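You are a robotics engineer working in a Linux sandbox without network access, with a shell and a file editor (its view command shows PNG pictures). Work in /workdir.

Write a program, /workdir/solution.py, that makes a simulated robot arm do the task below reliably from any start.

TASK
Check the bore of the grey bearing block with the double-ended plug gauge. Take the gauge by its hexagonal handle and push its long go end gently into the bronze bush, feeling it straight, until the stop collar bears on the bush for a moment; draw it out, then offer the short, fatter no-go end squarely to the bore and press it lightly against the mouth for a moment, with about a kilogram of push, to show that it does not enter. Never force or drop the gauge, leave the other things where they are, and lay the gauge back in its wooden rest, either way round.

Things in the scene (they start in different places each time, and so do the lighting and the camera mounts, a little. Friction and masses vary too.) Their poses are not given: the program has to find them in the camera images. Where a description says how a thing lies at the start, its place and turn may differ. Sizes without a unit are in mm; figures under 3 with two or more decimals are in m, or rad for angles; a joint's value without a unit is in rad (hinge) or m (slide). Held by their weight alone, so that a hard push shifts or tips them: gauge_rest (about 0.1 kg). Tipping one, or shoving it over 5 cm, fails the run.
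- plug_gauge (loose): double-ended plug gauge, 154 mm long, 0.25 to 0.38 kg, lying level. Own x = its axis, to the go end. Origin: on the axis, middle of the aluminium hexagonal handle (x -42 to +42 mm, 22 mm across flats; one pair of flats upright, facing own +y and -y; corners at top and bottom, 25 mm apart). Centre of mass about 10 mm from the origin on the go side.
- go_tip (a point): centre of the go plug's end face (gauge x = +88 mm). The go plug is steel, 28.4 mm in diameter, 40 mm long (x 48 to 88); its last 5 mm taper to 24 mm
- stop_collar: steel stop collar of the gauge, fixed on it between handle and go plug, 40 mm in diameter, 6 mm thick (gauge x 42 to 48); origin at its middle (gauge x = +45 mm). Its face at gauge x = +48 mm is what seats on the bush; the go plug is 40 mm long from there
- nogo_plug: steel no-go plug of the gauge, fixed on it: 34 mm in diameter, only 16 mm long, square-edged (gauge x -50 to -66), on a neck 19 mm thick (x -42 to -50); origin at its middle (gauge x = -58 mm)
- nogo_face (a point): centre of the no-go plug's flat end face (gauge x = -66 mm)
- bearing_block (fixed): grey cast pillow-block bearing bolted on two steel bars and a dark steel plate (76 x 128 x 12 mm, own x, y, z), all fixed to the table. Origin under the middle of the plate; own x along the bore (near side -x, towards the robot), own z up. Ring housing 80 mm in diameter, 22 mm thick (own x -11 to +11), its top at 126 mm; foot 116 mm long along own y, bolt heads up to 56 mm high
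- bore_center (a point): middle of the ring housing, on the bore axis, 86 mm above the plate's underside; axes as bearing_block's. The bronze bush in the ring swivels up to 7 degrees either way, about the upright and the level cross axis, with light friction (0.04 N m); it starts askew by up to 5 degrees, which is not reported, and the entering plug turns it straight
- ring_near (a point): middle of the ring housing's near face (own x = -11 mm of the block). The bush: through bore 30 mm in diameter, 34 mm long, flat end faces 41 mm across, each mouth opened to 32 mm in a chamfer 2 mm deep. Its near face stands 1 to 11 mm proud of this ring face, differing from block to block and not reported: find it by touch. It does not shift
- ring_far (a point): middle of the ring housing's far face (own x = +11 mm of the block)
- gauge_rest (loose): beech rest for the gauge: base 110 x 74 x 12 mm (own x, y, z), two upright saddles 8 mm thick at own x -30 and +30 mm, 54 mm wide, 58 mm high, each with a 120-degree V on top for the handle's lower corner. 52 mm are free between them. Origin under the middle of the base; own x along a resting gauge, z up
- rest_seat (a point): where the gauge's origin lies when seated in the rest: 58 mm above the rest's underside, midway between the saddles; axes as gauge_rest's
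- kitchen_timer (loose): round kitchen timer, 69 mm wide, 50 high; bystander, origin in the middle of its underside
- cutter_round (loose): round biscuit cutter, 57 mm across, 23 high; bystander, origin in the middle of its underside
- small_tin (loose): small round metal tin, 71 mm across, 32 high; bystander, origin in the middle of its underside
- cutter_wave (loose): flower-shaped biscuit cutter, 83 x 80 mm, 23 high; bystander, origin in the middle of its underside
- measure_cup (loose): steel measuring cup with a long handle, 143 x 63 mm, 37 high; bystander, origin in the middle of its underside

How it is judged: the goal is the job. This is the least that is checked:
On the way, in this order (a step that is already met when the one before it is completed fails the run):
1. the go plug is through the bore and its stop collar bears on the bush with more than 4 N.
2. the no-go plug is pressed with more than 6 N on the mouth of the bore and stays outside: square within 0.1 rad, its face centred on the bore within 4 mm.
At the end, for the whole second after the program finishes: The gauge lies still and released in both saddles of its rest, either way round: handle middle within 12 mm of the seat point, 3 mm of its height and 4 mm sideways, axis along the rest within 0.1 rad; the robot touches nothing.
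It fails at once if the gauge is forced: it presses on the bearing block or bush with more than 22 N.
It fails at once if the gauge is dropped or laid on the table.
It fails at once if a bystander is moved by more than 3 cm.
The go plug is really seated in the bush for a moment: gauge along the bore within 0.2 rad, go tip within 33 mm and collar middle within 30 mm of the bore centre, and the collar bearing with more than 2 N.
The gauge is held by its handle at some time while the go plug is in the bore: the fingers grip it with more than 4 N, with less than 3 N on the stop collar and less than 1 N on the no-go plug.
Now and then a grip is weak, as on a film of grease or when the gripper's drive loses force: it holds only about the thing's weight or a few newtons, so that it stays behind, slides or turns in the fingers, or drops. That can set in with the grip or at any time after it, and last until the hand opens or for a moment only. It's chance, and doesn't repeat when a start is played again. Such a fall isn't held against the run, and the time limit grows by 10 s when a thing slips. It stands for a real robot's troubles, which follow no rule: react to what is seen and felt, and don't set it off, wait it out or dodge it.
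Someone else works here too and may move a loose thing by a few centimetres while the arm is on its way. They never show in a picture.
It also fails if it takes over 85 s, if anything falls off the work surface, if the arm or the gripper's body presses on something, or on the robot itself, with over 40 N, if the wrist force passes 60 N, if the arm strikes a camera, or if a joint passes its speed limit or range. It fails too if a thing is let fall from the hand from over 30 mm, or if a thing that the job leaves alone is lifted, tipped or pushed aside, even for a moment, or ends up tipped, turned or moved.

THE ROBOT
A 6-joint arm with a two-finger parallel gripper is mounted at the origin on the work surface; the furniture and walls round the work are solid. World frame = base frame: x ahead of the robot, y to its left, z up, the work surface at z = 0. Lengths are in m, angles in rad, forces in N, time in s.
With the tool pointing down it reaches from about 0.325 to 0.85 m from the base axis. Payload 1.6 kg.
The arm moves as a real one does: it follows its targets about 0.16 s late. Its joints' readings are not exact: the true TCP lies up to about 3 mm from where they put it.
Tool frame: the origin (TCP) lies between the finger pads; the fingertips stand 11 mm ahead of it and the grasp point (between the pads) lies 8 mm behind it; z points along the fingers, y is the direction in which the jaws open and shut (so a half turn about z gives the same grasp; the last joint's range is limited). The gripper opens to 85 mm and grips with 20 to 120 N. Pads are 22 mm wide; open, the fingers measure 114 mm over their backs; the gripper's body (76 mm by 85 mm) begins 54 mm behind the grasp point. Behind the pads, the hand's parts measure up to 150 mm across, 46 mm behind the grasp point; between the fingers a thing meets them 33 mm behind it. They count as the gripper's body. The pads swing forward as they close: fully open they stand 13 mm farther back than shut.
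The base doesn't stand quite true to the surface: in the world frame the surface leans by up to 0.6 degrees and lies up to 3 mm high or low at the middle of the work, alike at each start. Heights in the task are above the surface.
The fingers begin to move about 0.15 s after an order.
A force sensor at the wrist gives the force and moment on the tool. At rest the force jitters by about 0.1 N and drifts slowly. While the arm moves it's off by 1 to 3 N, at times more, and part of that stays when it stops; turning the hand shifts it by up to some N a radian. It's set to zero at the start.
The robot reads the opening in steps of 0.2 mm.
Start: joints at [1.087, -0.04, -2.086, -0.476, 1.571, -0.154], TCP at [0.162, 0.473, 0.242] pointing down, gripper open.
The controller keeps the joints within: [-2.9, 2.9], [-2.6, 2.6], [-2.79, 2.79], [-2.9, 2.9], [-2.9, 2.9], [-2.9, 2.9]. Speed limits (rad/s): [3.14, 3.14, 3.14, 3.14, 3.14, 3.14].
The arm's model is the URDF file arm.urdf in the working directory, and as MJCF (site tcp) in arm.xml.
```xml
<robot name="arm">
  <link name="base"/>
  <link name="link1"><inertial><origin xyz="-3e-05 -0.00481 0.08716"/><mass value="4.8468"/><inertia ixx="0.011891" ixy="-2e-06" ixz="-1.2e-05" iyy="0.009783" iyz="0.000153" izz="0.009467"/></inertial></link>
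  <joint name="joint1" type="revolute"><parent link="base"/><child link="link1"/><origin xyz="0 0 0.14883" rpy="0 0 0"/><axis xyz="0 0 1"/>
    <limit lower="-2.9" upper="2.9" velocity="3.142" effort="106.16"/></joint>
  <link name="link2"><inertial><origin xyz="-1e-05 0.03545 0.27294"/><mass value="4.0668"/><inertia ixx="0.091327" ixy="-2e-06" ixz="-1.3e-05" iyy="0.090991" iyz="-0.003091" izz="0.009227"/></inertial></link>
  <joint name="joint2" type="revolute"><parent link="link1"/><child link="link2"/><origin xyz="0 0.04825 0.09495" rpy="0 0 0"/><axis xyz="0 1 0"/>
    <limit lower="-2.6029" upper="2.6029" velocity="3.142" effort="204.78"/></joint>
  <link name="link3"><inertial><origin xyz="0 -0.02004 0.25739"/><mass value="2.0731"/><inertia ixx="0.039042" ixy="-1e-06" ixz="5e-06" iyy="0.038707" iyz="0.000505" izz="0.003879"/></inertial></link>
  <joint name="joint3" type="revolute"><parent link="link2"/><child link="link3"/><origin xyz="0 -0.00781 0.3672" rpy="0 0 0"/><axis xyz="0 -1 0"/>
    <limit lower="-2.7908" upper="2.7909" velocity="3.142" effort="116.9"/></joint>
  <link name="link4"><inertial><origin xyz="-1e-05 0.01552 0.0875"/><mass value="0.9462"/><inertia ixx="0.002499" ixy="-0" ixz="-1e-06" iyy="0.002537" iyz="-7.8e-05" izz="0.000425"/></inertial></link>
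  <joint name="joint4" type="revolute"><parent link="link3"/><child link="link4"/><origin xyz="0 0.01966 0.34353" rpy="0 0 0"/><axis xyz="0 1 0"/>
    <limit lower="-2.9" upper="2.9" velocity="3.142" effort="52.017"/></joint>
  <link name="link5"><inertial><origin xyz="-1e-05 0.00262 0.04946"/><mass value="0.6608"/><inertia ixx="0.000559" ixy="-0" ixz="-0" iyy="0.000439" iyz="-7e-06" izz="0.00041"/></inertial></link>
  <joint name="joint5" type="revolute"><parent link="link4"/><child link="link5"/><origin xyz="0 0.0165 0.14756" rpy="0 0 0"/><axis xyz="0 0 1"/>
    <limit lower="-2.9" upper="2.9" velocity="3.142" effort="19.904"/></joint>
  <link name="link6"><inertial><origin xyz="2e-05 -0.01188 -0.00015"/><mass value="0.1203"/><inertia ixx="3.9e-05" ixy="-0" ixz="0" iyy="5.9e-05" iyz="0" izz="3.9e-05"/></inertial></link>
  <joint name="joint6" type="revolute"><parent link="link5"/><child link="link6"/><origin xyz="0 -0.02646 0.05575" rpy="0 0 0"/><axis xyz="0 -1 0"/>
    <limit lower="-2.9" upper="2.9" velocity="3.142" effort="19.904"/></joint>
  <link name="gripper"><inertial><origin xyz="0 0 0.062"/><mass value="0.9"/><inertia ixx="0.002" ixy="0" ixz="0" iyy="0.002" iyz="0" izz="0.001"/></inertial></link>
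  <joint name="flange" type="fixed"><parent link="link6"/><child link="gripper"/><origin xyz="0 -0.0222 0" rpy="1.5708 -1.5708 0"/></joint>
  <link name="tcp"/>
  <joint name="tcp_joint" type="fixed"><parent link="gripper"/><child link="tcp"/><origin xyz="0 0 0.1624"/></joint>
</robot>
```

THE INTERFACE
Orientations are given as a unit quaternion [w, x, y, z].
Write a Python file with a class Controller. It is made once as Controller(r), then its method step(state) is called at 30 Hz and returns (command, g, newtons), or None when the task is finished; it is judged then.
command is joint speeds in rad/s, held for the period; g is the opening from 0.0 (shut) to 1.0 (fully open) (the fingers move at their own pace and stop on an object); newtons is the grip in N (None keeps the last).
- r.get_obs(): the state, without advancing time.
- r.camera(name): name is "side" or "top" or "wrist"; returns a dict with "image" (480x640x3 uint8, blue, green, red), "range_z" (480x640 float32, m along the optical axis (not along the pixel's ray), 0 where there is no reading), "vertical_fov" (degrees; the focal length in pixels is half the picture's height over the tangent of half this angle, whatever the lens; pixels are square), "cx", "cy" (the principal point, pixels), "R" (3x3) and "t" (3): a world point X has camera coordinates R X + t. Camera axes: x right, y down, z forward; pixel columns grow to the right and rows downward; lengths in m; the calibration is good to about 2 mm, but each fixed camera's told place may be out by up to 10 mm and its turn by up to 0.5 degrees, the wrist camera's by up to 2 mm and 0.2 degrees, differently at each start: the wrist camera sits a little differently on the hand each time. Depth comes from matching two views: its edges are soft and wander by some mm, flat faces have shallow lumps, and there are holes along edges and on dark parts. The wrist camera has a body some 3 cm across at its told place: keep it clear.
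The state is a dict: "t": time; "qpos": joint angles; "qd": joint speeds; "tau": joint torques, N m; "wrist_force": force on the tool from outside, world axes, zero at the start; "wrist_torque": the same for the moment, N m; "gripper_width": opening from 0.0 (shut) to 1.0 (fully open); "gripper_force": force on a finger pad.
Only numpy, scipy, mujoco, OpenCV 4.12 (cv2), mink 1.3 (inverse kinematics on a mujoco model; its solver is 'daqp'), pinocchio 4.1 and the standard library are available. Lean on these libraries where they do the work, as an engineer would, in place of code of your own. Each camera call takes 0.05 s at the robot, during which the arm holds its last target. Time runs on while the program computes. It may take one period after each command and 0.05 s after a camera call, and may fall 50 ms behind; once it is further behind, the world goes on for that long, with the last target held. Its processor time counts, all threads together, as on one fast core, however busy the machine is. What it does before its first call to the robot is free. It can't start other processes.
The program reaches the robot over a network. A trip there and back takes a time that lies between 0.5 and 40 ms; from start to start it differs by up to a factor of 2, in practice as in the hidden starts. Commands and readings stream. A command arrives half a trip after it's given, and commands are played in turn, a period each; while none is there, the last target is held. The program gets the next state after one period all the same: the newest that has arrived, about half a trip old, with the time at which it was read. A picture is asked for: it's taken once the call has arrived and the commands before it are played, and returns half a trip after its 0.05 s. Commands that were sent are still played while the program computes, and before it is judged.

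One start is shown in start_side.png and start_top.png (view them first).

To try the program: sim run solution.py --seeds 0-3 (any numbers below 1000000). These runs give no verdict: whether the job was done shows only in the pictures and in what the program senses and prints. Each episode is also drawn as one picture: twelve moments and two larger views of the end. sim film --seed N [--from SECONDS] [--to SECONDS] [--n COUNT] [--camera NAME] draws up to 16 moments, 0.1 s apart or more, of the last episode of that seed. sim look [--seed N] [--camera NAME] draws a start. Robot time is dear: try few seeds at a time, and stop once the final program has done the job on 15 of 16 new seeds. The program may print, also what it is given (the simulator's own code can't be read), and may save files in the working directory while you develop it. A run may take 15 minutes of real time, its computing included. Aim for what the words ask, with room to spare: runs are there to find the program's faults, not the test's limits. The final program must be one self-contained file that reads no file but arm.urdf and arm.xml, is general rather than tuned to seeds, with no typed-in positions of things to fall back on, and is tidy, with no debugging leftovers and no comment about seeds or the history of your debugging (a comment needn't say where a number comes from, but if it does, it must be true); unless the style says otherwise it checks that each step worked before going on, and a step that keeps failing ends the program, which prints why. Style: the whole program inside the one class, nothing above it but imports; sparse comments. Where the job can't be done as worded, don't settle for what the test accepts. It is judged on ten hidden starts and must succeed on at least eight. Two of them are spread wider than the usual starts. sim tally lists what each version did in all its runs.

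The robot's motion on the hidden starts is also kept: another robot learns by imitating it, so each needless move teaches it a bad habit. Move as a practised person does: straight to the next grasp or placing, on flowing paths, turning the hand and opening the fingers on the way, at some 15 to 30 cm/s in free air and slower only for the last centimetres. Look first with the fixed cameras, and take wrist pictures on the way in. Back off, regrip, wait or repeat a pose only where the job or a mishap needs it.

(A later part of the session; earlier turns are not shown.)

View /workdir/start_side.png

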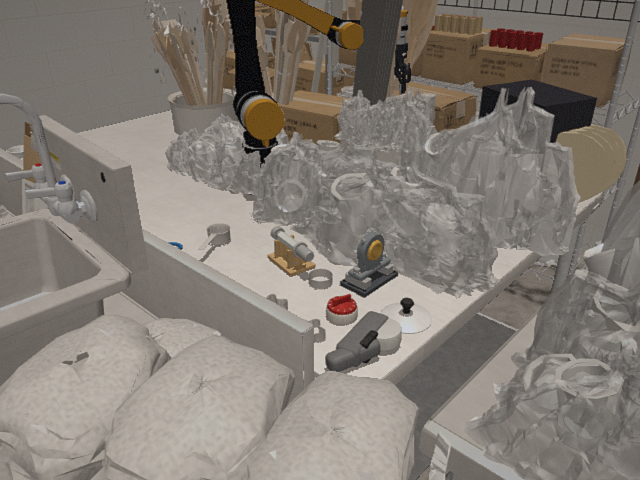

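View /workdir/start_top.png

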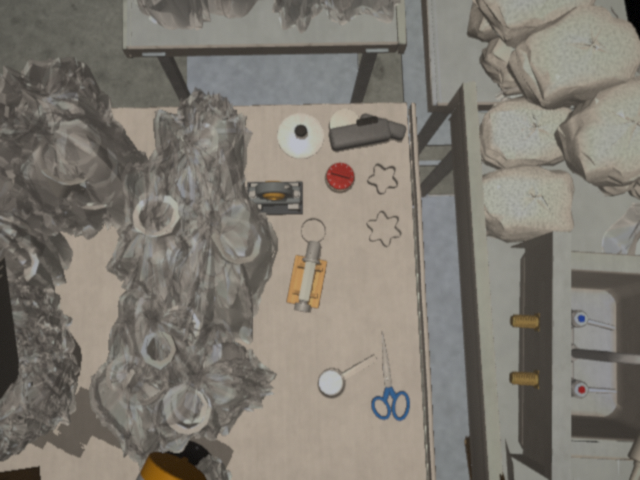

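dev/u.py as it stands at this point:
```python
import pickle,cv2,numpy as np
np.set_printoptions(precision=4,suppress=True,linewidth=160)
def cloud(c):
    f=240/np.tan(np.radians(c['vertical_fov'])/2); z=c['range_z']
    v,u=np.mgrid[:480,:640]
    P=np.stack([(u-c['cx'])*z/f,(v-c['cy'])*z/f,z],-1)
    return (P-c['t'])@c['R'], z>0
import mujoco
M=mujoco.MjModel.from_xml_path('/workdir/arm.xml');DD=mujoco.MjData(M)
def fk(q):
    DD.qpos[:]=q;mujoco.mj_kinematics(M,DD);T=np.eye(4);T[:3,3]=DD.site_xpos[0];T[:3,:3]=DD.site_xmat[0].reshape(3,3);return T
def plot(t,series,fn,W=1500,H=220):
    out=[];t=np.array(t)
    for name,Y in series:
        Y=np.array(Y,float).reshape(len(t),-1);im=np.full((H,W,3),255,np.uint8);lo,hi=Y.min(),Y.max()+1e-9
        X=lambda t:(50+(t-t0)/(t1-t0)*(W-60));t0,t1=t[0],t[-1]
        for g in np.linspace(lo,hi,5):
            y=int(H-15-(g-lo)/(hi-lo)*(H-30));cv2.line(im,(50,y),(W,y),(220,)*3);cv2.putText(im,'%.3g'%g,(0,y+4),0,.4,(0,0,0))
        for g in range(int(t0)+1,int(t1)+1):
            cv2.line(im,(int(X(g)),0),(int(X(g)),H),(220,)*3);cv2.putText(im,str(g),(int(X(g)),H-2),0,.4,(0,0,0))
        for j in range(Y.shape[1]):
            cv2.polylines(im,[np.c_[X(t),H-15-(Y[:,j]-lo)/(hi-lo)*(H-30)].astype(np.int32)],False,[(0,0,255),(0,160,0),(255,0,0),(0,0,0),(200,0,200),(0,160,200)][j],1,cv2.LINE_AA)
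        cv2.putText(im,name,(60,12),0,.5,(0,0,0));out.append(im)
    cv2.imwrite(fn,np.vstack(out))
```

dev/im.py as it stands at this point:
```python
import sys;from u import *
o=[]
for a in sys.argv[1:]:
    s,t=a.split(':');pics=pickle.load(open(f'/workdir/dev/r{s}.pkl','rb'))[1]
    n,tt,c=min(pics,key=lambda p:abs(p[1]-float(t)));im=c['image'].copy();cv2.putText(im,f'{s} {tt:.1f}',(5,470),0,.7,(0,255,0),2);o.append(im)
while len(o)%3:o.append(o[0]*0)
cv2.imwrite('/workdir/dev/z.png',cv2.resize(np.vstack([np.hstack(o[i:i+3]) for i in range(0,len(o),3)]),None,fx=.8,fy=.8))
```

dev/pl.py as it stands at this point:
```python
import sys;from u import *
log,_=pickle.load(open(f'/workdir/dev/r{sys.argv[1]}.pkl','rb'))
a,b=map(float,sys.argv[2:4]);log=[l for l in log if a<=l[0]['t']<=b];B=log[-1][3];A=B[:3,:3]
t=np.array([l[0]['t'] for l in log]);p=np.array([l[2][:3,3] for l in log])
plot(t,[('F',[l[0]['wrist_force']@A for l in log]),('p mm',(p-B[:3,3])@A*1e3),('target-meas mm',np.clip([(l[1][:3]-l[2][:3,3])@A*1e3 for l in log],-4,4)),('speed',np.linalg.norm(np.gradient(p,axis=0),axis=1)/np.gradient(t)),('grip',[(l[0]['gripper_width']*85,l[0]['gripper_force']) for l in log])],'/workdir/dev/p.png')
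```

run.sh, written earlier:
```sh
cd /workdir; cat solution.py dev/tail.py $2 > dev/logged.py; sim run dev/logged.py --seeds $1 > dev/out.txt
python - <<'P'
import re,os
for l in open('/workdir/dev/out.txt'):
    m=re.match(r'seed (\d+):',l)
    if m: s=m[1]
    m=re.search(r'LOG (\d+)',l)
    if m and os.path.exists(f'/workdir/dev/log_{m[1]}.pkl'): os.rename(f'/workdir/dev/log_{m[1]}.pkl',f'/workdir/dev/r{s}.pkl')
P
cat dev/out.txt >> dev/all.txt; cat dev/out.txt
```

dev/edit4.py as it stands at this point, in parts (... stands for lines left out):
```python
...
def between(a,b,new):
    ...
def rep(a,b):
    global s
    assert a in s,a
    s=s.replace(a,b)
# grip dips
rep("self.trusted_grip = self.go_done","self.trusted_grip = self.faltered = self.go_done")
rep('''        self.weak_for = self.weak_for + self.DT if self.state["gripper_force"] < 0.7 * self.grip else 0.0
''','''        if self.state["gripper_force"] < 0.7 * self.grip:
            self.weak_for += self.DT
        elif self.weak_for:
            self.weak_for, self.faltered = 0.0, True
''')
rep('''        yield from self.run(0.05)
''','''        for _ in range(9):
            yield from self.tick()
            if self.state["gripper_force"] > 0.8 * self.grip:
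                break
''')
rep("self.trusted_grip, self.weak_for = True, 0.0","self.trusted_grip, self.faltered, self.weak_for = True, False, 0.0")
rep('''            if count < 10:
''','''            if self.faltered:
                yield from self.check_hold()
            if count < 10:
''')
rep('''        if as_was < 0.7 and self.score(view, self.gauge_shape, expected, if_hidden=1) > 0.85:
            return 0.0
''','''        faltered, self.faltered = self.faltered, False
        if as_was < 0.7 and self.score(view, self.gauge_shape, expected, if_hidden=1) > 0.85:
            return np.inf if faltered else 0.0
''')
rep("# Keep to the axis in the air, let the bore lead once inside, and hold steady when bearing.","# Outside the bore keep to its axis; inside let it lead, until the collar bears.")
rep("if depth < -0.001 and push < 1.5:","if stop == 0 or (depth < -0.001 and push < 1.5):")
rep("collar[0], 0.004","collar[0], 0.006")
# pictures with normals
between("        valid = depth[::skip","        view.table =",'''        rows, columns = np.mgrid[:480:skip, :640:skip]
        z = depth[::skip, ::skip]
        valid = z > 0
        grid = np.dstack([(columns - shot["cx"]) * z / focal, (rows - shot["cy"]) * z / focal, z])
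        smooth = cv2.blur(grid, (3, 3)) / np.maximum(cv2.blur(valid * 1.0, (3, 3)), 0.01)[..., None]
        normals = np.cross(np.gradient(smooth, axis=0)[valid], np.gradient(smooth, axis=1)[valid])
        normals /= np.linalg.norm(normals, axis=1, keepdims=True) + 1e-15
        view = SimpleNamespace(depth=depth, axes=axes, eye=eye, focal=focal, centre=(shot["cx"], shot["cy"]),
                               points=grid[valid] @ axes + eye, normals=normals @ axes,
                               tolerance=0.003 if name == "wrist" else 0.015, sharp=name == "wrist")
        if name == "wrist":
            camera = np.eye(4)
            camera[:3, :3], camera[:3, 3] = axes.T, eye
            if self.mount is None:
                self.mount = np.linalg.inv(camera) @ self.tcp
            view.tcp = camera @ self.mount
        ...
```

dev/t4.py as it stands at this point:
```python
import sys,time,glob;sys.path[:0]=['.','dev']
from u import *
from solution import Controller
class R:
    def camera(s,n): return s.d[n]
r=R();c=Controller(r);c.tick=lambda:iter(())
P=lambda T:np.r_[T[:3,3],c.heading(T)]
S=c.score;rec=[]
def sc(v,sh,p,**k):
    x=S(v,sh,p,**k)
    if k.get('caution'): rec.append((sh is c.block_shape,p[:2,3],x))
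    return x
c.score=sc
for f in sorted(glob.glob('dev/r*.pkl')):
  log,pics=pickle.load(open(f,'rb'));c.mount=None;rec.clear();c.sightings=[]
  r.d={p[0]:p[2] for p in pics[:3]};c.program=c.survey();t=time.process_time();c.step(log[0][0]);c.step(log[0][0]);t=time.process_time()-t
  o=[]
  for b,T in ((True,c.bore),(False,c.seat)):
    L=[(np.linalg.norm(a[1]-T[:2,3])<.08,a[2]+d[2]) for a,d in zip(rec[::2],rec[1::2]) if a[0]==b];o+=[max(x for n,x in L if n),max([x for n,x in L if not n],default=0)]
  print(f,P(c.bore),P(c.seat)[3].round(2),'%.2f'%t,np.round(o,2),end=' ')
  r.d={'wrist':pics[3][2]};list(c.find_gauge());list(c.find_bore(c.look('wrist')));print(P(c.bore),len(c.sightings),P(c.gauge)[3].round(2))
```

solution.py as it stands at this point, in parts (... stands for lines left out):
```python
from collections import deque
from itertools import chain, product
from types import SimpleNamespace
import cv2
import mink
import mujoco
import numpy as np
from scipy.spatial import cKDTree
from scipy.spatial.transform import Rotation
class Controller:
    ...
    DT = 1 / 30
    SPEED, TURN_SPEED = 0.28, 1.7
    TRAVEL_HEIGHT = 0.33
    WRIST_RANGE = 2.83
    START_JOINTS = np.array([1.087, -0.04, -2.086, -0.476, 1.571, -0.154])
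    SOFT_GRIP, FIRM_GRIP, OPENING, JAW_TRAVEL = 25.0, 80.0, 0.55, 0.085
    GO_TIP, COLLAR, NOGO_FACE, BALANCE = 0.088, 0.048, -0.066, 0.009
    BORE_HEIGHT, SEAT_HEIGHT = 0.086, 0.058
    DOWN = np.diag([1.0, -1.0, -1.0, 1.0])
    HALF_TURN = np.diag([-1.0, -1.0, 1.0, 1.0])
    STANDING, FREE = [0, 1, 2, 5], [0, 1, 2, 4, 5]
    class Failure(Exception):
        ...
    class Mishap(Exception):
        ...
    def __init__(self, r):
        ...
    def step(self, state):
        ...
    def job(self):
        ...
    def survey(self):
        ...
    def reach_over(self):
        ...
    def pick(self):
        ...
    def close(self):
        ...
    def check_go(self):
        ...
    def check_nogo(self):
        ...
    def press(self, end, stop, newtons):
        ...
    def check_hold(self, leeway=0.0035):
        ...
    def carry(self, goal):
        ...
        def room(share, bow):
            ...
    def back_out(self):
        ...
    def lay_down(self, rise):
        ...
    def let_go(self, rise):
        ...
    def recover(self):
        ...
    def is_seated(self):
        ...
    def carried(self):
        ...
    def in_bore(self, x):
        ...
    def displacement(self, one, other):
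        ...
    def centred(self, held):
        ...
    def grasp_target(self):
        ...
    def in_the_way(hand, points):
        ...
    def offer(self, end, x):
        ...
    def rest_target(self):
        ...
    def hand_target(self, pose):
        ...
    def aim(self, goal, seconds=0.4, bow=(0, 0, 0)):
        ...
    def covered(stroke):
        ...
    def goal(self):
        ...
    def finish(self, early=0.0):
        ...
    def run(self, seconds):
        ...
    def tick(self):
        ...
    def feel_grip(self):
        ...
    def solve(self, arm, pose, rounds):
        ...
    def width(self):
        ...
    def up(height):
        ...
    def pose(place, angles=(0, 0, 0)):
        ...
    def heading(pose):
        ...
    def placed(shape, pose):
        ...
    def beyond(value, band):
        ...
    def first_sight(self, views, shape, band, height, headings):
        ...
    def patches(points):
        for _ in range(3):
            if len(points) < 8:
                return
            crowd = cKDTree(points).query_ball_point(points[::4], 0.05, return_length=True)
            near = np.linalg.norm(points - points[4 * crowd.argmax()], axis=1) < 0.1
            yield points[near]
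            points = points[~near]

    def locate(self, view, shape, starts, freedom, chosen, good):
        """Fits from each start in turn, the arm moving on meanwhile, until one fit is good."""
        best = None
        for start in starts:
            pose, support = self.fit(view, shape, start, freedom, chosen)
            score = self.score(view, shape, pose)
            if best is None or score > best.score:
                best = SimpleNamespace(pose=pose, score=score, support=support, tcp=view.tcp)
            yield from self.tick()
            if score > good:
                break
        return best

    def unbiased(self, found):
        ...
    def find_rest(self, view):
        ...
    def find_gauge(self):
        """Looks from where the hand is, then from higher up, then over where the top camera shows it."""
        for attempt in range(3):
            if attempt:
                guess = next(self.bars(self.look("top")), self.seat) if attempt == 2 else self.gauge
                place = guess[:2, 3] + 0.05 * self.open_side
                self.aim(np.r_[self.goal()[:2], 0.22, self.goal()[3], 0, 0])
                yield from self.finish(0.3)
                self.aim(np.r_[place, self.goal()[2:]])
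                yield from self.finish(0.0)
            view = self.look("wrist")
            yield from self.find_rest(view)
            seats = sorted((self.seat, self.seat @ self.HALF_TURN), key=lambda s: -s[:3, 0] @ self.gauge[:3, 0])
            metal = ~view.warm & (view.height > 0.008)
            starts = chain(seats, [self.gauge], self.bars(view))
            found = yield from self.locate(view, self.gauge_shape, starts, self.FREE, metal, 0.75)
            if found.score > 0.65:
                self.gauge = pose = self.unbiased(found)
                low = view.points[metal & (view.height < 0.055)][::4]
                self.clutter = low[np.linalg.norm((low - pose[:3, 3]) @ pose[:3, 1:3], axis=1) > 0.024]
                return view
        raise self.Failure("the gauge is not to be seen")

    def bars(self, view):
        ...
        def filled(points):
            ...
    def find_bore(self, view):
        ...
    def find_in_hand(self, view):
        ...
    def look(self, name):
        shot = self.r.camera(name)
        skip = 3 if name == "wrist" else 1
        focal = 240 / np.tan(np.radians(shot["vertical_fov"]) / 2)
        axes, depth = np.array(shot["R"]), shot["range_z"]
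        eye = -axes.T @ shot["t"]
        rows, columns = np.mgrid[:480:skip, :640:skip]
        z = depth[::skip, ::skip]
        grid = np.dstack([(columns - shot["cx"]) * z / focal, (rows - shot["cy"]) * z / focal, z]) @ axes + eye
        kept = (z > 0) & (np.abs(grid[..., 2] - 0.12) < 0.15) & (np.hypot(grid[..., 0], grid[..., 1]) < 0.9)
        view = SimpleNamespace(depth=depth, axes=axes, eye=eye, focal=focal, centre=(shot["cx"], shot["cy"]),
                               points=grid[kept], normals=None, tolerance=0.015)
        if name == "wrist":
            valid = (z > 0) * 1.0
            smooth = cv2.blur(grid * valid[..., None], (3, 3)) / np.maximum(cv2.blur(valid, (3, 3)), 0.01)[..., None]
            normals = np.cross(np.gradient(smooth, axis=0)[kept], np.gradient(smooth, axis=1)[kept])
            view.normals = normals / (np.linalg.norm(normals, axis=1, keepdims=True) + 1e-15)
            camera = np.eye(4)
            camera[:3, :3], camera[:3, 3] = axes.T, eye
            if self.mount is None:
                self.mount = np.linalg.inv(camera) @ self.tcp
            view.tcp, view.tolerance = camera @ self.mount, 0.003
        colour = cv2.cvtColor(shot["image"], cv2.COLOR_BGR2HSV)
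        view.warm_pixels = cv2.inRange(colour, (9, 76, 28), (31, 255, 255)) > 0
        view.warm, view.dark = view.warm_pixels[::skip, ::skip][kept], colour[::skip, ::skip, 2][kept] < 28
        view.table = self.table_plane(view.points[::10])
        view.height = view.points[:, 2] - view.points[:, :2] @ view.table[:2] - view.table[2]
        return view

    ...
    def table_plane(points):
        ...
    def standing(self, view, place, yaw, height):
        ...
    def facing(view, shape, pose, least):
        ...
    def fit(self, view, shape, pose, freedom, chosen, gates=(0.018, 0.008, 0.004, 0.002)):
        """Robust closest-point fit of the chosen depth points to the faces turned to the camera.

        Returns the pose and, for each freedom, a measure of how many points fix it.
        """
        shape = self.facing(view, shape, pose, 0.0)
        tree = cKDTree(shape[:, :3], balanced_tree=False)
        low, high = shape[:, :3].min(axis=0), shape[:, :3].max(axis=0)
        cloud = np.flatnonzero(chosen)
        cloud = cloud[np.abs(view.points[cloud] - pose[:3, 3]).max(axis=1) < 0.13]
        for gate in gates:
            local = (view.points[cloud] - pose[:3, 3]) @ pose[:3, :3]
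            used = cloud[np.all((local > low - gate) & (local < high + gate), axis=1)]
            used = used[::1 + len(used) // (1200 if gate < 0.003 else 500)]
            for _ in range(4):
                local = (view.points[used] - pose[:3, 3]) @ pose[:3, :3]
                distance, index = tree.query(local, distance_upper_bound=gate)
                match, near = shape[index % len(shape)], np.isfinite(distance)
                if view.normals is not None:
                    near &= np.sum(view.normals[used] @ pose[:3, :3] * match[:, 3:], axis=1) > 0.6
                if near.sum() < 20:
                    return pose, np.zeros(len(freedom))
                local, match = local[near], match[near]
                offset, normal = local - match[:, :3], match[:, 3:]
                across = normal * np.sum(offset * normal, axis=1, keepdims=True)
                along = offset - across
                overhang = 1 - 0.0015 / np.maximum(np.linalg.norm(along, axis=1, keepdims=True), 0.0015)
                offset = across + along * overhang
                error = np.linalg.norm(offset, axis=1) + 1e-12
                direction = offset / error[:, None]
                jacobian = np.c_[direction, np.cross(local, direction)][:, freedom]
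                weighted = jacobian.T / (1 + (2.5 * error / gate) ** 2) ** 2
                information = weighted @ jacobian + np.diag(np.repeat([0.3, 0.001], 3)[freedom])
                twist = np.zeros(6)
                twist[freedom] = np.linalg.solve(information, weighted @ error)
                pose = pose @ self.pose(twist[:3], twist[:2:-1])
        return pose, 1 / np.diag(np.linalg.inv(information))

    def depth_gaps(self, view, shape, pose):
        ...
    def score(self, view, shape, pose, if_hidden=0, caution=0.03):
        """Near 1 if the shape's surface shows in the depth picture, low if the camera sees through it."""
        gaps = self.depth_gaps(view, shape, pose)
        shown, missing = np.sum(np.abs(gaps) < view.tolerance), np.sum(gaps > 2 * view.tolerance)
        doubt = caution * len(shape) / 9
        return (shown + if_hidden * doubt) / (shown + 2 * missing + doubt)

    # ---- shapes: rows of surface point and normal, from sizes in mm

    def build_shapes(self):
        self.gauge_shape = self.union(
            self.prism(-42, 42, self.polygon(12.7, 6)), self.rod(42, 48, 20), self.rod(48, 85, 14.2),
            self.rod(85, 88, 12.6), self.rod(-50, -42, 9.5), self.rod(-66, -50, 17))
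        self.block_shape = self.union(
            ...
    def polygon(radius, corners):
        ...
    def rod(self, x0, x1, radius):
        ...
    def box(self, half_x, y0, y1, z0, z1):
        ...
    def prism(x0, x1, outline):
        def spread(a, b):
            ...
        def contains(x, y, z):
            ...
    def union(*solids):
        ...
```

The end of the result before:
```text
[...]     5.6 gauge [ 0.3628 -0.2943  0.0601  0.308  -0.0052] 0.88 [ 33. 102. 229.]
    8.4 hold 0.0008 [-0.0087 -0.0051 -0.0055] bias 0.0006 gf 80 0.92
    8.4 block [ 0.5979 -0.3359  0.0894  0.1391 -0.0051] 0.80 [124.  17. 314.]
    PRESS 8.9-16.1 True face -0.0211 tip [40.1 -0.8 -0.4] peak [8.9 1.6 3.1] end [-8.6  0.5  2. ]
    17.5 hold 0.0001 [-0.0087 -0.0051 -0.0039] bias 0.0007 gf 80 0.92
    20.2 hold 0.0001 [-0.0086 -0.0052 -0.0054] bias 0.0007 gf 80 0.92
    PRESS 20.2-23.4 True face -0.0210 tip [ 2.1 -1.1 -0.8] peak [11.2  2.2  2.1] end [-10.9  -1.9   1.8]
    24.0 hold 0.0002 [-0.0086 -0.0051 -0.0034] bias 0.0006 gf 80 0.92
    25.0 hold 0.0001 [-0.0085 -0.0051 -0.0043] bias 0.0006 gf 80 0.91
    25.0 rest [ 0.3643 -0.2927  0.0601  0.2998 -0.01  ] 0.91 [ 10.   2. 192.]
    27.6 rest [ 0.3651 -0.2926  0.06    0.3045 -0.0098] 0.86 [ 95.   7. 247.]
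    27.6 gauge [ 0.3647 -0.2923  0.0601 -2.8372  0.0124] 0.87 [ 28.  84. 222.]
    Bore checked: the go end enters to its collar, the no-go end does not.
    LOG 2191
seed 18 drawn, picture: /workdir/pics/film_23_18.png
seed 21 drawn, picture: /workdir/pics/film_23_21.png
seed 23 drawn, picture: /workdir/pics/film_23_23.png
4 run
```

```bash
cd /workdir; cp dev/ed.py dev/edit6.py; cat >> dev/edit6.py <<'EOF'
rep("if len(points) < 8:","if len(points) < 2:")
rep("near &= np.sum(view.normals[used] @ pose[:3, :3] * match[:, 3:], axis=1) > 0.6","alike = np.sum(view.normals[used] @ pose[:3, :3] * match[:, 3:], axis=1) > 0.6\n                    near &= alike | view.warm[used]")
rep("normals=None, tolerance=0.015)","normals=None)")
rep("view.tcp, view.tolerance = camera @ self.mount, 0.003","view.tcp = camera @ self.mount")
rep("        shown, missing = np.sum(np.abs(gaps) < view.tolerance), np.sum(gaps > 2 * view.tolerance)","        tolerance = 0.0017 + 0.009 * np.linalg.norm(pose[:3, 3] - view.eye)\n        shown, missing = np.sum(np.abs(gaps) < tolerance), np.sum(gaps > 2 * tolerance)")
rep("chosen, good):","chosen, good, caution=0.03):");rep("score = self.score(view, shape, pose)\n","score = self.score(view, shape, pose, caution=caution)\n")
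between("            starts = chain(","                self.gauge = pose =",'''            found = yield from self.locate(view, self.gauge_shape, seats + [self.gauge], self.FREE, metal, 0.7)
            sure = found.score > 0.7
            if not sure:
                starts = chain([found.pose], self.bars(view))
                found = yield from self.locate(view, self.gauge_shape, starts, self.FREE, metal, 0.68, caution=0.25)
                sure = found.score > 0.58
            if sure:
''')
open('/workdir/solution.py','w').write(s)
EOF
python dev/edit6.py; sed -i "s/  r.d={'wrist':pics\[3\]/  if len(pics)<4: print();continue\n&/" dev/t4.py; OMP_NUM_THREADS=1 python dev/t4.py
cat > dev/t5.py <<'E'
import sys,time,glob;sys.path[:0]=['.','dev']
from u import *
from solution import Controller
class R:
    def camera(s,n): return s.d[n]
r=R();c=Controller(r);c.tick=lambda:iter(())
for f in sorted(glob.glob('dev/r*.pkl')):
  log,pics=pickle.load(open(f,'rb'));c.mount=None
  if len(pics)<4: continue
  r.d={p[0]:p[2] for p in pics[:3]};c.program=c.survey();c.step(log[0][0]);c.step(log[0][0])
  top=next(c.bars(c.look('top')),np.eye(4));print(f,'top bar',np.linalg.norm((top-c.gauge)[:3,3]).round(3))
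  for k in (3,4):
    r.d={'wrist':pics[k][2]};list(c.find_gauge());v=c.look('wrist');t=time.process_time();B=list(c.bars(v));t=time.process_time()-t;g=[];b=[(0,0,0)]
    for s in B+[c.gauge@c.HALF_TURN]:
      p,_=c.fit(v,c.gauge_shape,s,c.FREE,~v.warm&(v.height>.008));x=(round(float(c.score(v,c.gauge_shape,p,caution=.25)),2),round(float(c.score(v,c.gauge_shape,p)),2),round(float(np.linalg.norm((p-c.gauge)[:3,3])),3))
      (g if c.displacement(p,c.gauge)<.004 else b).append(x)
    print('   %.2f'%t,'good',len(g),max(g,default=0),'bad',max(b),max(b,key=lambda x:x[1]))
E
OMP_NUM_THREADS=1 python dev/t5.py
```

```text
dev/r0.pkl [ 0.5601 -0.2672  0.0907  0.2925] 0.02 0.52 [1.18 0.36 1.21 0.66] [ 0.5632 -0.2668  0.0906  0.3052] 1 0.01
dev/r10.pkl [ 0.5753 -0.3463  0.0811  0.2094] -0.01 0.54 [1.14 0.38 0.94 0.44] [ 0.5747 -0.3449  0.0864  0.2204] 1 -0.01
dev/r11.pkl [ 0.5788 -0.198   0.0851 -0.2962] 0.26 0.52 [0.95 0.32 1.06 0.81] [ 0.5858 -0.1943  0.0889 -0.2622] 1 0.26
dev/r18.pkl [ 0.5241 -0.2376  0.085   0.1787] -0.1 0.53 [1.17 0.32 1.17 0.44] [ 0.5208 -0.2421  0.091   0.1051] 1 -0.09
dev/r21.pkl [ 0.5102 -0.2264  0.0861 -0.4105] 0.02 0.53 [1.13 0.41 1.11 0.46] [ 0.5154 -0.2277  0.0888 -0.2936] 1 0.05
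dev/r23.pkl [ 0.5987 -0.3477  0.0838  0.1195] 0.28 0.72 [1.14 0.34 1.18 0.62] [ 0.5983 -0.3345  0.0885  0.1273] 1 0.31
dev/r0.pkl top bar 0.021
   0.04 good 2 (0.66, 0.82, 0.0) bad (0.58, 0.84, 0.198) (0.58, 0.84, 0.198)
   0.04 good 3 (0.7, 0.87, 0.0) bad (0.7, 0.95, 0.203) (0.7, 0.95, 0.203)
dev/r10.pkl top bar 0.035
   0.04 good 3 (0.68, 0.84, 0.0) bad (0.64, 0.87, 0.2) (0.64, 0.87, 0.2)
   0.03 good 2 (0.69, 0.88, 0.0) bad (0.54, 0.74, 0.008) (0.54, 0.74, 0.008)
dev/r11.pkl top bar 0.004
   0.03 good 3 (0.69, 0.86, 0.0) bad (0.51, 0.75, 0.118) (0.51, 0.75, 0.118)
   0.04 good 2 (0.73, 0.93, 0.0) bad (0.51, 0.67, 0.008) (0.46, 0.67, 0.116)
dev/r18.pkl top bar 0.014
   0.04 good 2 (0.63, 0.79, 0.0) bad (0.64, 0.92, 0.196) (0.64, 0.92, 0.196)
   0.04 good 1 (0.48, 0.85, 0.0) bad (0.4, 0.56, 0.006) (0.3, 0.66, 0.017)
dev/r21.pkl top bar 0.036
   0.04 good 3 (0.64, 0.79, 0.0) bad (0.65, 0.85, 0.18) (0.63, 0.89, 0.178)
   0.03 good 2 (0.71, 0.91, 0.0) bad (0.65, 0.91, 0.173) (0.65, 0.91, 0.173)
dev/r23.pkl top bar 0.017
   0.04 good 2 (0.68, 0.84, 0.0) bad (0.56, 0.77, 0.138) (0.56, 0.77, 0.138)
   0.04 good 2 (0.7, 0.88, 0.0) bad (0.58, 0.81, 0.141) (0.57, 0.81, 0.142)
dev/r4.pkl top bar 0.003
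   0.03 good 3 (0.67, 0.82, 0.0) bad (0.46, 0.7, 0.189) (0.46, 0.7, 0.189)
   0.03 good 3 (0.7, 0.9, 0.0) bad (0.56, 0.73, 0.012) (0.55, 0.75, 0.012)
dev/r5.pkl top bar 0.042
   0.03 good 3 (0.66, 0.81, 0.0) bad (0.45, 0.56, 0.014) (0.34, 0.58, 0.129)
   0.03 good 2 (0.71, 0.9, 0.0) bad (0.53, 0.71, 0.008) (0.47, 0.87, 0.132)
dev/r6.pkl top bar 0.022
   0.03 good 2 (0.67, 0.83, 0.0) bad (0.41, 0.51, 0.021) (0.41, 0.51, 0.021)
   0.03 good 2 (0.72, 0.91, 0.0) bad (0.52, 0.69, 0.008) (0.48, 0.69, 0.089)
dev/r7.pkl top bar 0.194
   0.03 good 0 0 bad (0.41, 0.5, 0.008) (0.31, 0.59, 0.083)
   0.04 good 3 (0.72, 0.91, 0.0) bad (0.52, 0.7, 0.008) (0.52, 0.7, 0.008)
Traceback (most recent call last):
  File "/workdir/dev/t4.py", line 16, in <module>
    r.d={p[0]:p[2] for p in pics[:3]};c.program=c.survey();t=time.process_time();c.step(log[0][0]);c.step(log[0][0]);t=time.process_time()-t
                                                                                        ~~~^^^
IndexError: list index out of range
```

```bash
cd /workdir; cp dev/ed.py dev/edit7.py; cat >> dev/edit7.py <<'EOF'
rep("chosen, good, caution=0.03):","chosen, good, judge=None):");rep("score = self.score(view, shape, pose, caution=caution)\n","score = (judge or self.score)(view, shape, pose)\n")
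rep('''            sure = found.score > 0.7
            if not sure:
''','''            if found.score <= 0.7:
''')
rep('''metal, 0.68, caution=0.25)
                sure = found.score > 0.58
            if sure:''','''metal, 0.8, self.stands_out)
            if found.score > 0.65:''')
rep("    # ---- shapes",'''    def stands_out(self, view, shape, pose):
        """The gauge's score, cut down unless there is open space along its sides."""
        flanks = np.array([(x, y, 0, 0, 0, 1) for x in np.linspace(-0.066, 0.088, 60) for y in (-0.026, 0.026)])
        gaps = self.depth_gaps(view, flanks, pose)
        return self.score(view, shape, pose) * min(1.0, np.sum(gaps > 0.003) / (0.7 * len(gaps) + 1)) ** 2

    # ---- shapes''')
open('/workdir/solution.py','w').write(s)
EOF
python dev/edit7.py; sed -i 's/c.score(v,c.gauge_shape,p,caution=.25)/c.stands_out(v,c.gauge_shape,p)/' dev/t5.py; OMP_NUM_THREADS=1 python dev/t5.py | grep good | cut -c1-70
cat > dev/inj_drop.py <<'E'
B2=Controller
class Controller(B2):
    t0=None
    def step(s,st):
        c=super().step(st)
        if c and s.t0 is None and s.go_done and abs(s.target[3])>1.0: s.t0=st['t']; print('INJECT drop',s.t0)
        if c and s.t0 and st['t']<s.t0+.3: return c[0],.33,c[2]
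        return c
E
bash dev/run.sh 28; bash dev/run.sh 14,17,29 dev/inj_drop.py
```

```text
   0.04 good 2 (0.82, 0.82, 0.0) bad (0.56, 0.56, 0.012) (0.29, 0.84, 
   0.04 good 3 (0.87, 0.87, 0.0) bad (0.77, 0.77, 0.192) (0.53, 0.95, 
   0.04 good 3 (0.84, 0.84, 0.0) bad (0.53, 0.53, 0.201) (0.33, 0.87, 
   0.03 good 2 (0.88, 0.88, 0.0) bad (0.54, 0.73, 0.008) (0.51, 0.74, 
   0.03 good 3 (0.86, 0.86, 0.0) bad (0.58, 0.58, 0.015) (0.29, 0.75, 
   0.04 good 2 (0.93, 0.93, 0.0) bad (0.67, 0.67, 0.116) (0.67, 0.67, 
   0.04 good 2 (0.79, 0.79, 0.0) bad (0.83, 0.87, 0.206) (0.44, 0.92, 
   0.04 good 1 (0.85, 0.85, 0.0) bad (0.66, 0.66, 0.017) (0.66, 0.66, 
   0.04 good 3 (0.79, 0.79, 0.0) bad (0.57, 0.57, 0.013) (0.44, 0.89, 
   0.03 good 2 (0.91, 0.91, 0.0) bad (0.59, 0.68, 0.017) (0.58, 0.91, 
   0.04 good 2 (0.84, 0.84, 0.0) bad (0.59, 0.59, 0.017) (0.31, 0.77, 
   0.03 good 2 (0.88, 0.88, 0.0) bad (0.64, 0.81, 0.141) (0.55, 0.81, 
   0.03 good 3 (0.82, 0.82, 0.0) bad (0.56, 0.56, 0.027) (0.37, 0.7, 0
   0.03 good 3 (0.84, 0.9, 0.0) bad (0.73, 0.73, 0.012) (0.43, 0.75, 0
   0.03 good 3 (0.81, 0.81, 0.0) bad (0.56, 0.56, 0.014) (0.18, 0.58, 
   0.03 good 2 (0.78, 0.9, 0.0) bad (0.55, 0.55, 0.013) (0.46, 0.87, 0
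   0.03 good 2 (0.83, 0.83, 0.0) bad (0.51, 0.51, 0.021) (0.51, 0.51, 
   0.03 good 2 (0.85, 0.91, 0.0) bad (0.56, 0.69, 0.008) (0.5, 0.69, 0
   0.03 good 0 0 bad (0.5, 0.5, 0.008) (0.2, 0.59, 0.083)
   0.04 good 3 (0.66, 0.89, 0.002) bad (0.48, 0.7, 0.008) (0.48, 0.7, 
seed 28: ran (1.87 s, 0.45 s of it while the program computed)
  peaks (forces smoothed over 0.04 s; joint_speed as a share of its limit): {'wrist_N': 0.02, 'joint_speed': 0.0}
  printed:
    Stopped: the fixed cameras do not show both the rest and the bearing block
    LOG 2289
1 run
seed 14: ran (34.65 s, 0.59 s of it while the program computed)
  peaks (forces smoothed over 0.04 s; joint_speed as a share of its limit): {'wrist_N': 10.36, 'joint_speed': 0.54}
  printed:
    4.9 rest [ 0.3779 -0.308   0.0589  0.1473 -0.0079] 0.89 [ 35.   5. 158.]
    4.9 gauge [ 0.3775 -0.3083  0.0587  0.1408 -0.0073] 0.86 [ 18.  69. 174.]
    5.0 block [ 0.5935 -0.3281  0.088   0.2371 -0.0087] 0.78 [ 56.   2. 120.]
    5.7 rest [ 0.3782 -0.3088  0.059   0.1379 -0.0079] 0.89 [114.  15. 369.]
    5.8 gauge [ 0.3778 -0.3089  0.059   0.1426 -0.0059] 0.92 [ 26.  92. 230.]
    8.4 hold 0.0006 [-0.0088 -0.005  -0.0015] bias 0.0010 gf 80 0.93
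    8.4 block [ 0.5929 -0.3301  0.0886  0.2288 -0.0088] 0.83 [ 93.  13. 236.]
    PRESS 8.9-16.3 True face -0.0184 tip [40.1 -0.4 -0.8] peak [8.7 2.3 3.2] end [-8.5  1.4  2.9]
    17.6 hold 0.0001 [-0.0087 -0.005  -0.0018] bias 0.0010 gf 80 0.90
    INJECT drop 18.65
    Mishap at 19.2 s: the gauge slipped out of the fingers
    20.4 rest [ 0.3779 -0.307   0.0591  0.15   -0.0088] 0.89 [ 79.  61. 391.]
    20.5 gauge [ 0.3788 -0.3073  0.0591  0.15   -0.0088] 0.01 [0. 0. 0.]
    20.6 gauge [ 0.4656 -0.3286  0.0205 -1.244  -0.0195] 0.93 [ 24. 101. 109.]
    21.7 rest [ 0.3773 -0.3075  0.0593  0.1432 -0.009 ] 0.90 [ 53. 115. 254.]
    21.8 gauge [ 0.4649 -0.3293  0.0204 -1.2446 -0.0214] 0.94 [ 25.  68. 135.]
    23.9 hold 0.0007 [-0.0192 -0.001   0.003 ] bias 0.0010 gf 79 0.93
    25.8 hold 0.0000 [-0.0192 -0.001   0.003 ] bias 0.0010 gf 79 0.92
    PRESS 25.8-29.2 True face -0.0183 tip [ 2.7 -0.8 -1.1] peak [9.8 1.1 2.3] end [-9.7 -0.8  2.1]
    29.9 hold 0.0000 [-0.0192 -0.001   0.003 ] bias 0.0010 gf 79 0.92
    30.7 hold 0.0000 [-0.0192 -0.001   0.003 ] bias 0.0010 gf 79 0.92
    30.8 rest [ 0.3802 -0.3072  0.0591  0.1362 -0.0063] 0.89 [ 15.   4. 359.]
    33.3 rest [ 0.3805 -0.307   0.0589  0.1343 -0.0065] 0.85 [ 74.  11. 344.]
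    33.3 gauge [ 0.3864 -0.3061  0.059  -2.9972  0.0096] 0.94 [ 28.  74. 188.]
    Bore checked: the go end enters to its collar, the no-go end does not.
    LOG 2302
seed 17: ran (22.92 s, 0.67 s of it while the program computed)
  peaks (forces smoothed over 0.04 s; joint_speed as a share of its limit): {'wrist_N': 9.73, 'joint_speed': 0.54}
  printed:
    5.1 rest [ 0.4401 -0.3455  0.0607  0.0637 -0.0058] 0.90 [ 39.   6. 171.]
    5.1 gauge [ 0.4416 -0.3453  0.0606  0.0765 -0.0069] 0.79 [ 16.  65. 178.]
    5.2 block [ 0.6007 -0.2812  0.0899 -0.0663 -0.005 ] 0.87 [107.  21. 171.]
    5.9 rest [ 0.4399 -0.3459  0.0607  0.0761 -0.0071] 0.90 [146.  13. 339.]
    6.0 gauge [ 0.4416 -0.3455  0.0607  0.0783 -0.0056] 0.90 [ 23.  76. 191.]
    8.6 hold 0.0002 [-0.009  -0.0049 -0.0008] bias 0.0002 gf 80 0.89
    8.7 block [ 0.6012 -0.2829  0.09   -0.0703 -0.0051] 0.79 [165.   4. 173.]
    PRESS 9.1-17.5 True face -0.0136 tip [40.1 -1.9 -0.9] peak [10.   4.   3.4] end [-9.9  1.6  3.3]
    18.9 hold 0.0003 [-0.0089 -0.005  -0.0032] bias 0.0002 gf 80 0.91
    INJECT drop 19.6833
    Mishap at 20.2 s: the gauge slipped out of the fingers
    21.4 rest [ 0.4322 -0.3494  0.0607  0.0987 -0.0056] 0.94 [ 82.  19. 484.]
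    21.6 gauge [ 0.4897 -0.2667  0.0945 -1.6714  0.0018] 0.00 [0. 0. 0.]
    21.6 gauge [ 0.4744 -0.3115  0.0268 -0.6537  0.0713] 0.94 [ 24.  78. 153.]
    Stopped: the hand cannot get at the gauge's handle
    LOG 2305
seed 29: stopped at 39.13 s: the force at the wrist passed 60 N (39.13 s, 0.49 s of it while the program computed)
  peaks (forces smoothed over 0.04 s; joint_speed as a share of its limit): {'wrist_N': 67.26, 'joint_speed': 0.8}
  printed:
    5.1 rest [ 0.3844 -0.3792  0.0599 -0.0582 -0.0061] 0.86 [ 37.   6. 185.]
    5.1 gauge [ 0.3805 -0.3796  0.0598 -0.0598 -0.0044] 0.84 [ 18.  78. 181.]
    5.2 block [ 0.5356 -0.2944  0.0897 -0.1244 -0.0054] 0.88 [ 74.  49. 118.]
    5.9 rest [ 0.3845 -0.3802  0.0599 -0.0631 -0.0065] 0.84 [103.  15. 397.]
    6.0 gauge [ 0.3807 -0.38    0.0598 -0.0548 -0.0036] 0.90 [ 31.  87. 229.]
    8.6 hold 0.0004 [-0.0091 -0.005  -0.0045] bias 0.0007 gf 80 0.89
    8.7 block [ 0.5366 -0.295   0.0893 -0.126  -0.0051] 0.76 [135.  11. 162.]
    PRESS 9.1-17.0 True face -0.0153 tip [40.1 -0.9 -1. ] peak [8.7 2.5 2.2] end [-8.6  0.7  2. ]
    18.4 hold 0.0002 [-0.0091 -0.0049 -0.0026] bias 0.0007 gf 80 0.88
    INJECT drop 19.175
    Mishap at 19.7 s: the gauge slipped out of the fingers
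    20.9 rest [ 0.3841 -0.3792  0.0598 -0.0859 -0.0062] 0.92 [ 58.  26. 319.]
    21.0 gauge [ 0.3848 -0.3795  0.0598  3.0557  0.0062] 0.00 [0. 0. 0.]
    21.7 gauge [ 0.2472 -0.1493  0.0548  0.7841 -0.6908] 0.72 [ 1. 21.  8.]
    24.3 rest [ 0.3843 -0.3813  0.0598 -0.0786 -0.0116] 0.92 [ 56.  31. 272.]
    24.4 gauge [ 0.2574 -0.1419  0.047   0.8489 -0.9653] 0.86 [ 0. 18.  2.]
    25.2 gauge [ 0.2626 -0.1433  0.0263  0.9249 -0.9749] 0.60 [ 0. 15.  6.]
    25.8 gauge [ 0.4495 -0.1794  0.066   2.6741  0.3948] 0.33 [ 2. 80. 14.]
    27.4 rest [ 0.3837 -0.3801  0.0593 -0.0848 -0.0042] 0.94 [ 30.  36. 236.]
    27.5 gauge [ 0.2614 -0.1431  0.0476  0.9501 -0.9569] 0.48 [0. 9. 7.]
    28.2 gauge [ 0.236  -0.1577  0.0995  0.7573 -0.2185] 0.19 [2. 8. 1.]
    29.4 rest [ 0.3848 -0.3783  0.0585 -0.0927 -0.0039] 0.91 [111.  46. 207.]
    29.4 gauge [ 0.2569 -0.1414  0.047   0.8489 -0.9653] 0.16 [0. 0. 0.]
    30.1 gauge [ 0.4389 -0.2436  0.0248  2.1757 -0.1304] 0.74 [ 0. 24. 41.]
    32.3 rest [ 0.3857 -0.3821  0.0599 -0.0912 -0.0043] 0.91 [134.  63. 422.]
    32.4 gauge [ 0.4472 -0.254   0.0255  2.0215 -0.0909] 0.67 [ 7. 28. 53.]
    32.9 gauge [ 0.4534 -0.262   0.0217 -1.1837 -0.0198] 0.87 [ 34.  97. 188.]
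    35.8 rest [ 0.3826 -0.3806  0.0596 -0.0835 -0.0067] 0.94 [205.  15. 394.]
    35.9 gauge [ 0.443  -0.2646  0.023  -1.065   0.0006] 0.69 [26. 18. 13.]
    36.6 gauge [ 0.4425 -0.2649  0.0229 -1.0579 -0.0012] 0.43 [27. 19. 14.]
    37.9 rest [ 0.3823 -0.3806  0.06   -0.1003 -0.006 ] 0.92 [112.  10. 299.]
    38.0 gauge [ 0.4497 -0.2613  0.0219 -1.1716 -0.0219] 0.86 [ 9.  6. 16.]
    Mishap at 39.1 s: the fingers met something on the way to the handle
seed 14 drawn, picture: /workdir/pics/film_27_14.png
seed 17 drawn, picture: /workdir/pics/film_27_17.png
seed 29 drawn, picture: /workdir/pics/film_27_29.png
3 run
```

```bash
cd /workdir; python dev/im.py 17:21.3 29:20.9 29:32.3 29:35.8 29:37.9 14:20.4; python dev/pl.py 29 33 40; python - <<'E'
import sys;sys.path[:0]=['dev','.']
from u import *
p=pickle.load(open(f'dev/r28.pkl','rb'))[1][1][2];P,ok=cloud(p);h=cv2.cvtColor(p['image'],cv2.COLOR_BGR2HSV)
sl=(slice(226,242),slice(328,337));print(h[sl][...,1],h[sl][...,0],(P[sl][...,2]*1e3*ok[sl]).round(),sep='\n')
E
```

View /workdir/pics/film_27_29.png

View /workdir/pics/film_27_17.png

```text
[[ 20  23  17  26  27   4   6   2   2]
 [ 19  35  24  32  14   6   4   5   4]
 [ 28  23  24  26  49   4   2   2   2]
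 [ 28  25  30  11 117  10   6   4   0]
 [ 30  22  38  63 148  12   8   4   6]
 [ 21  30  23 130 145   6   6   4   2]
 [ 24  27  26 141 144  10   4   4   2]
 [ 25  35  31 162 145   8   2   6   2]
 [ 18  29  35 153 120   8   4   6   6]
 [ 34  36  30 131   9  10   8   6   2]
 [ 25  34  20 118   9   2   4   2   2]
 [ 27  18  22  91  13   4   4   4   2]
 [ 30  33  21   2   2   0   2   4   2]
 [ 20  30  23   9   7   7   4   7   0]
 [ 27  19  21   2   9   2   7   2   2]
 [ 25  27  29   5   2   5   4   4   2]]
[[103  99 100  94 103 150 120  60  60]
 [100  99 101  96 105 130  90 140 120]
 [100 101 101  98  21  15 120 120 150]
 [108 101 102  50  21  24  70 120   0]
 [ 90  94 105  19  21  15 128  75 100]
 [ 99 111  99  22  19 170 130   0  60]
 [101 100 109  21  20  12 105 120  30]
 [ 98 101  27  21  20   8  90 140  30]
 [100  93  22  21  20   0  90 160 130]
 [101 105  37  20   8 114 165   0 120]
 [ 94  95  30  20   8 150 135 150  90]
 [100 100  99  20  10 150   0   0  90]
 [ 96  98 103  30  60   0  60  30  90]
 [107 102 101 128   0 170   0  40   0]
 [ 93  95 107   0  45 150 170 150 120]
 [ 98 100  97   0  30  15 165   0  30]]
[[107. 105. 106. 105. 105. 104. 105. 108. 108.]
 [101. 103. 106. 102. 101. 102. 104. 107. 102.]
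 [103. 102.  96. 100. 101.  99. 102. 101. 104.]
 [ 98.  98.  99.  98.  96.  96. 100.  98.  99.]
 [ 97.  93.  97.  93.  92.  98.  96.  96.  97.]
 [ 93.  94.  90.  92.  90.  91.  94.  91.  93.]
 [ 92.  92.  88.  89.  89.  88.  90.  93.  90.]
 [ 87.  83.  87.  87.  84.  87.  86.  88.  87.]
 [ 82.  85.  84.  85.  82.  84.  85.  86.  86.]
 [ 82.  80.  81.  80.  81.  83.  82.  83.  84.]
 [ 79.  78.  79.  78.  78.  77.  79.  79.  82.]
 [ 75.  80.  76.  75.  76.  74.  78.  77.  76.]
 [ 74.  73.  73.  73.  72.  75.  75.  74.  77.]
 [ 69.  71.  68.  69.  71.  73.  73.  73.  74.]
 [ 70.  70.  67.  70.  69.  70.  72.  68.  71.]
 [ 65.  66.  66.  66.  65.  67.  68.  67.  69.]]
Traceback (most recent call last):
  File "/workdir/dev/im.py", line 4, in <module>
    s,t=a.split(':');pics=pickle.load(open(f'/workdir/dev/r{s}.pkl','rb'))[1]
                                      ~~~~^^^^^^^^^^^^^^^^^^^^^^^^^^^^^^^
FileNotFoundError: [Errno 2] No such file or directory: '/workdir/dev/r29.pkl'
Traceback (most recent call last):
  File "/workdir/dev/pl.py", line 2, in <module>
    log,_=pickle.load(open(f'/workdir/dev/r{sys.argv[1]}.pkl','rb'))
                      ~~~~^^^^^^^^^^^^^^^^^^^^^^^^^^^^^^^^^^^^^^^^^
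FileNotFoundError: [Errno 2] No such file or directory: '/workdir/dev/r29.pkl'
```

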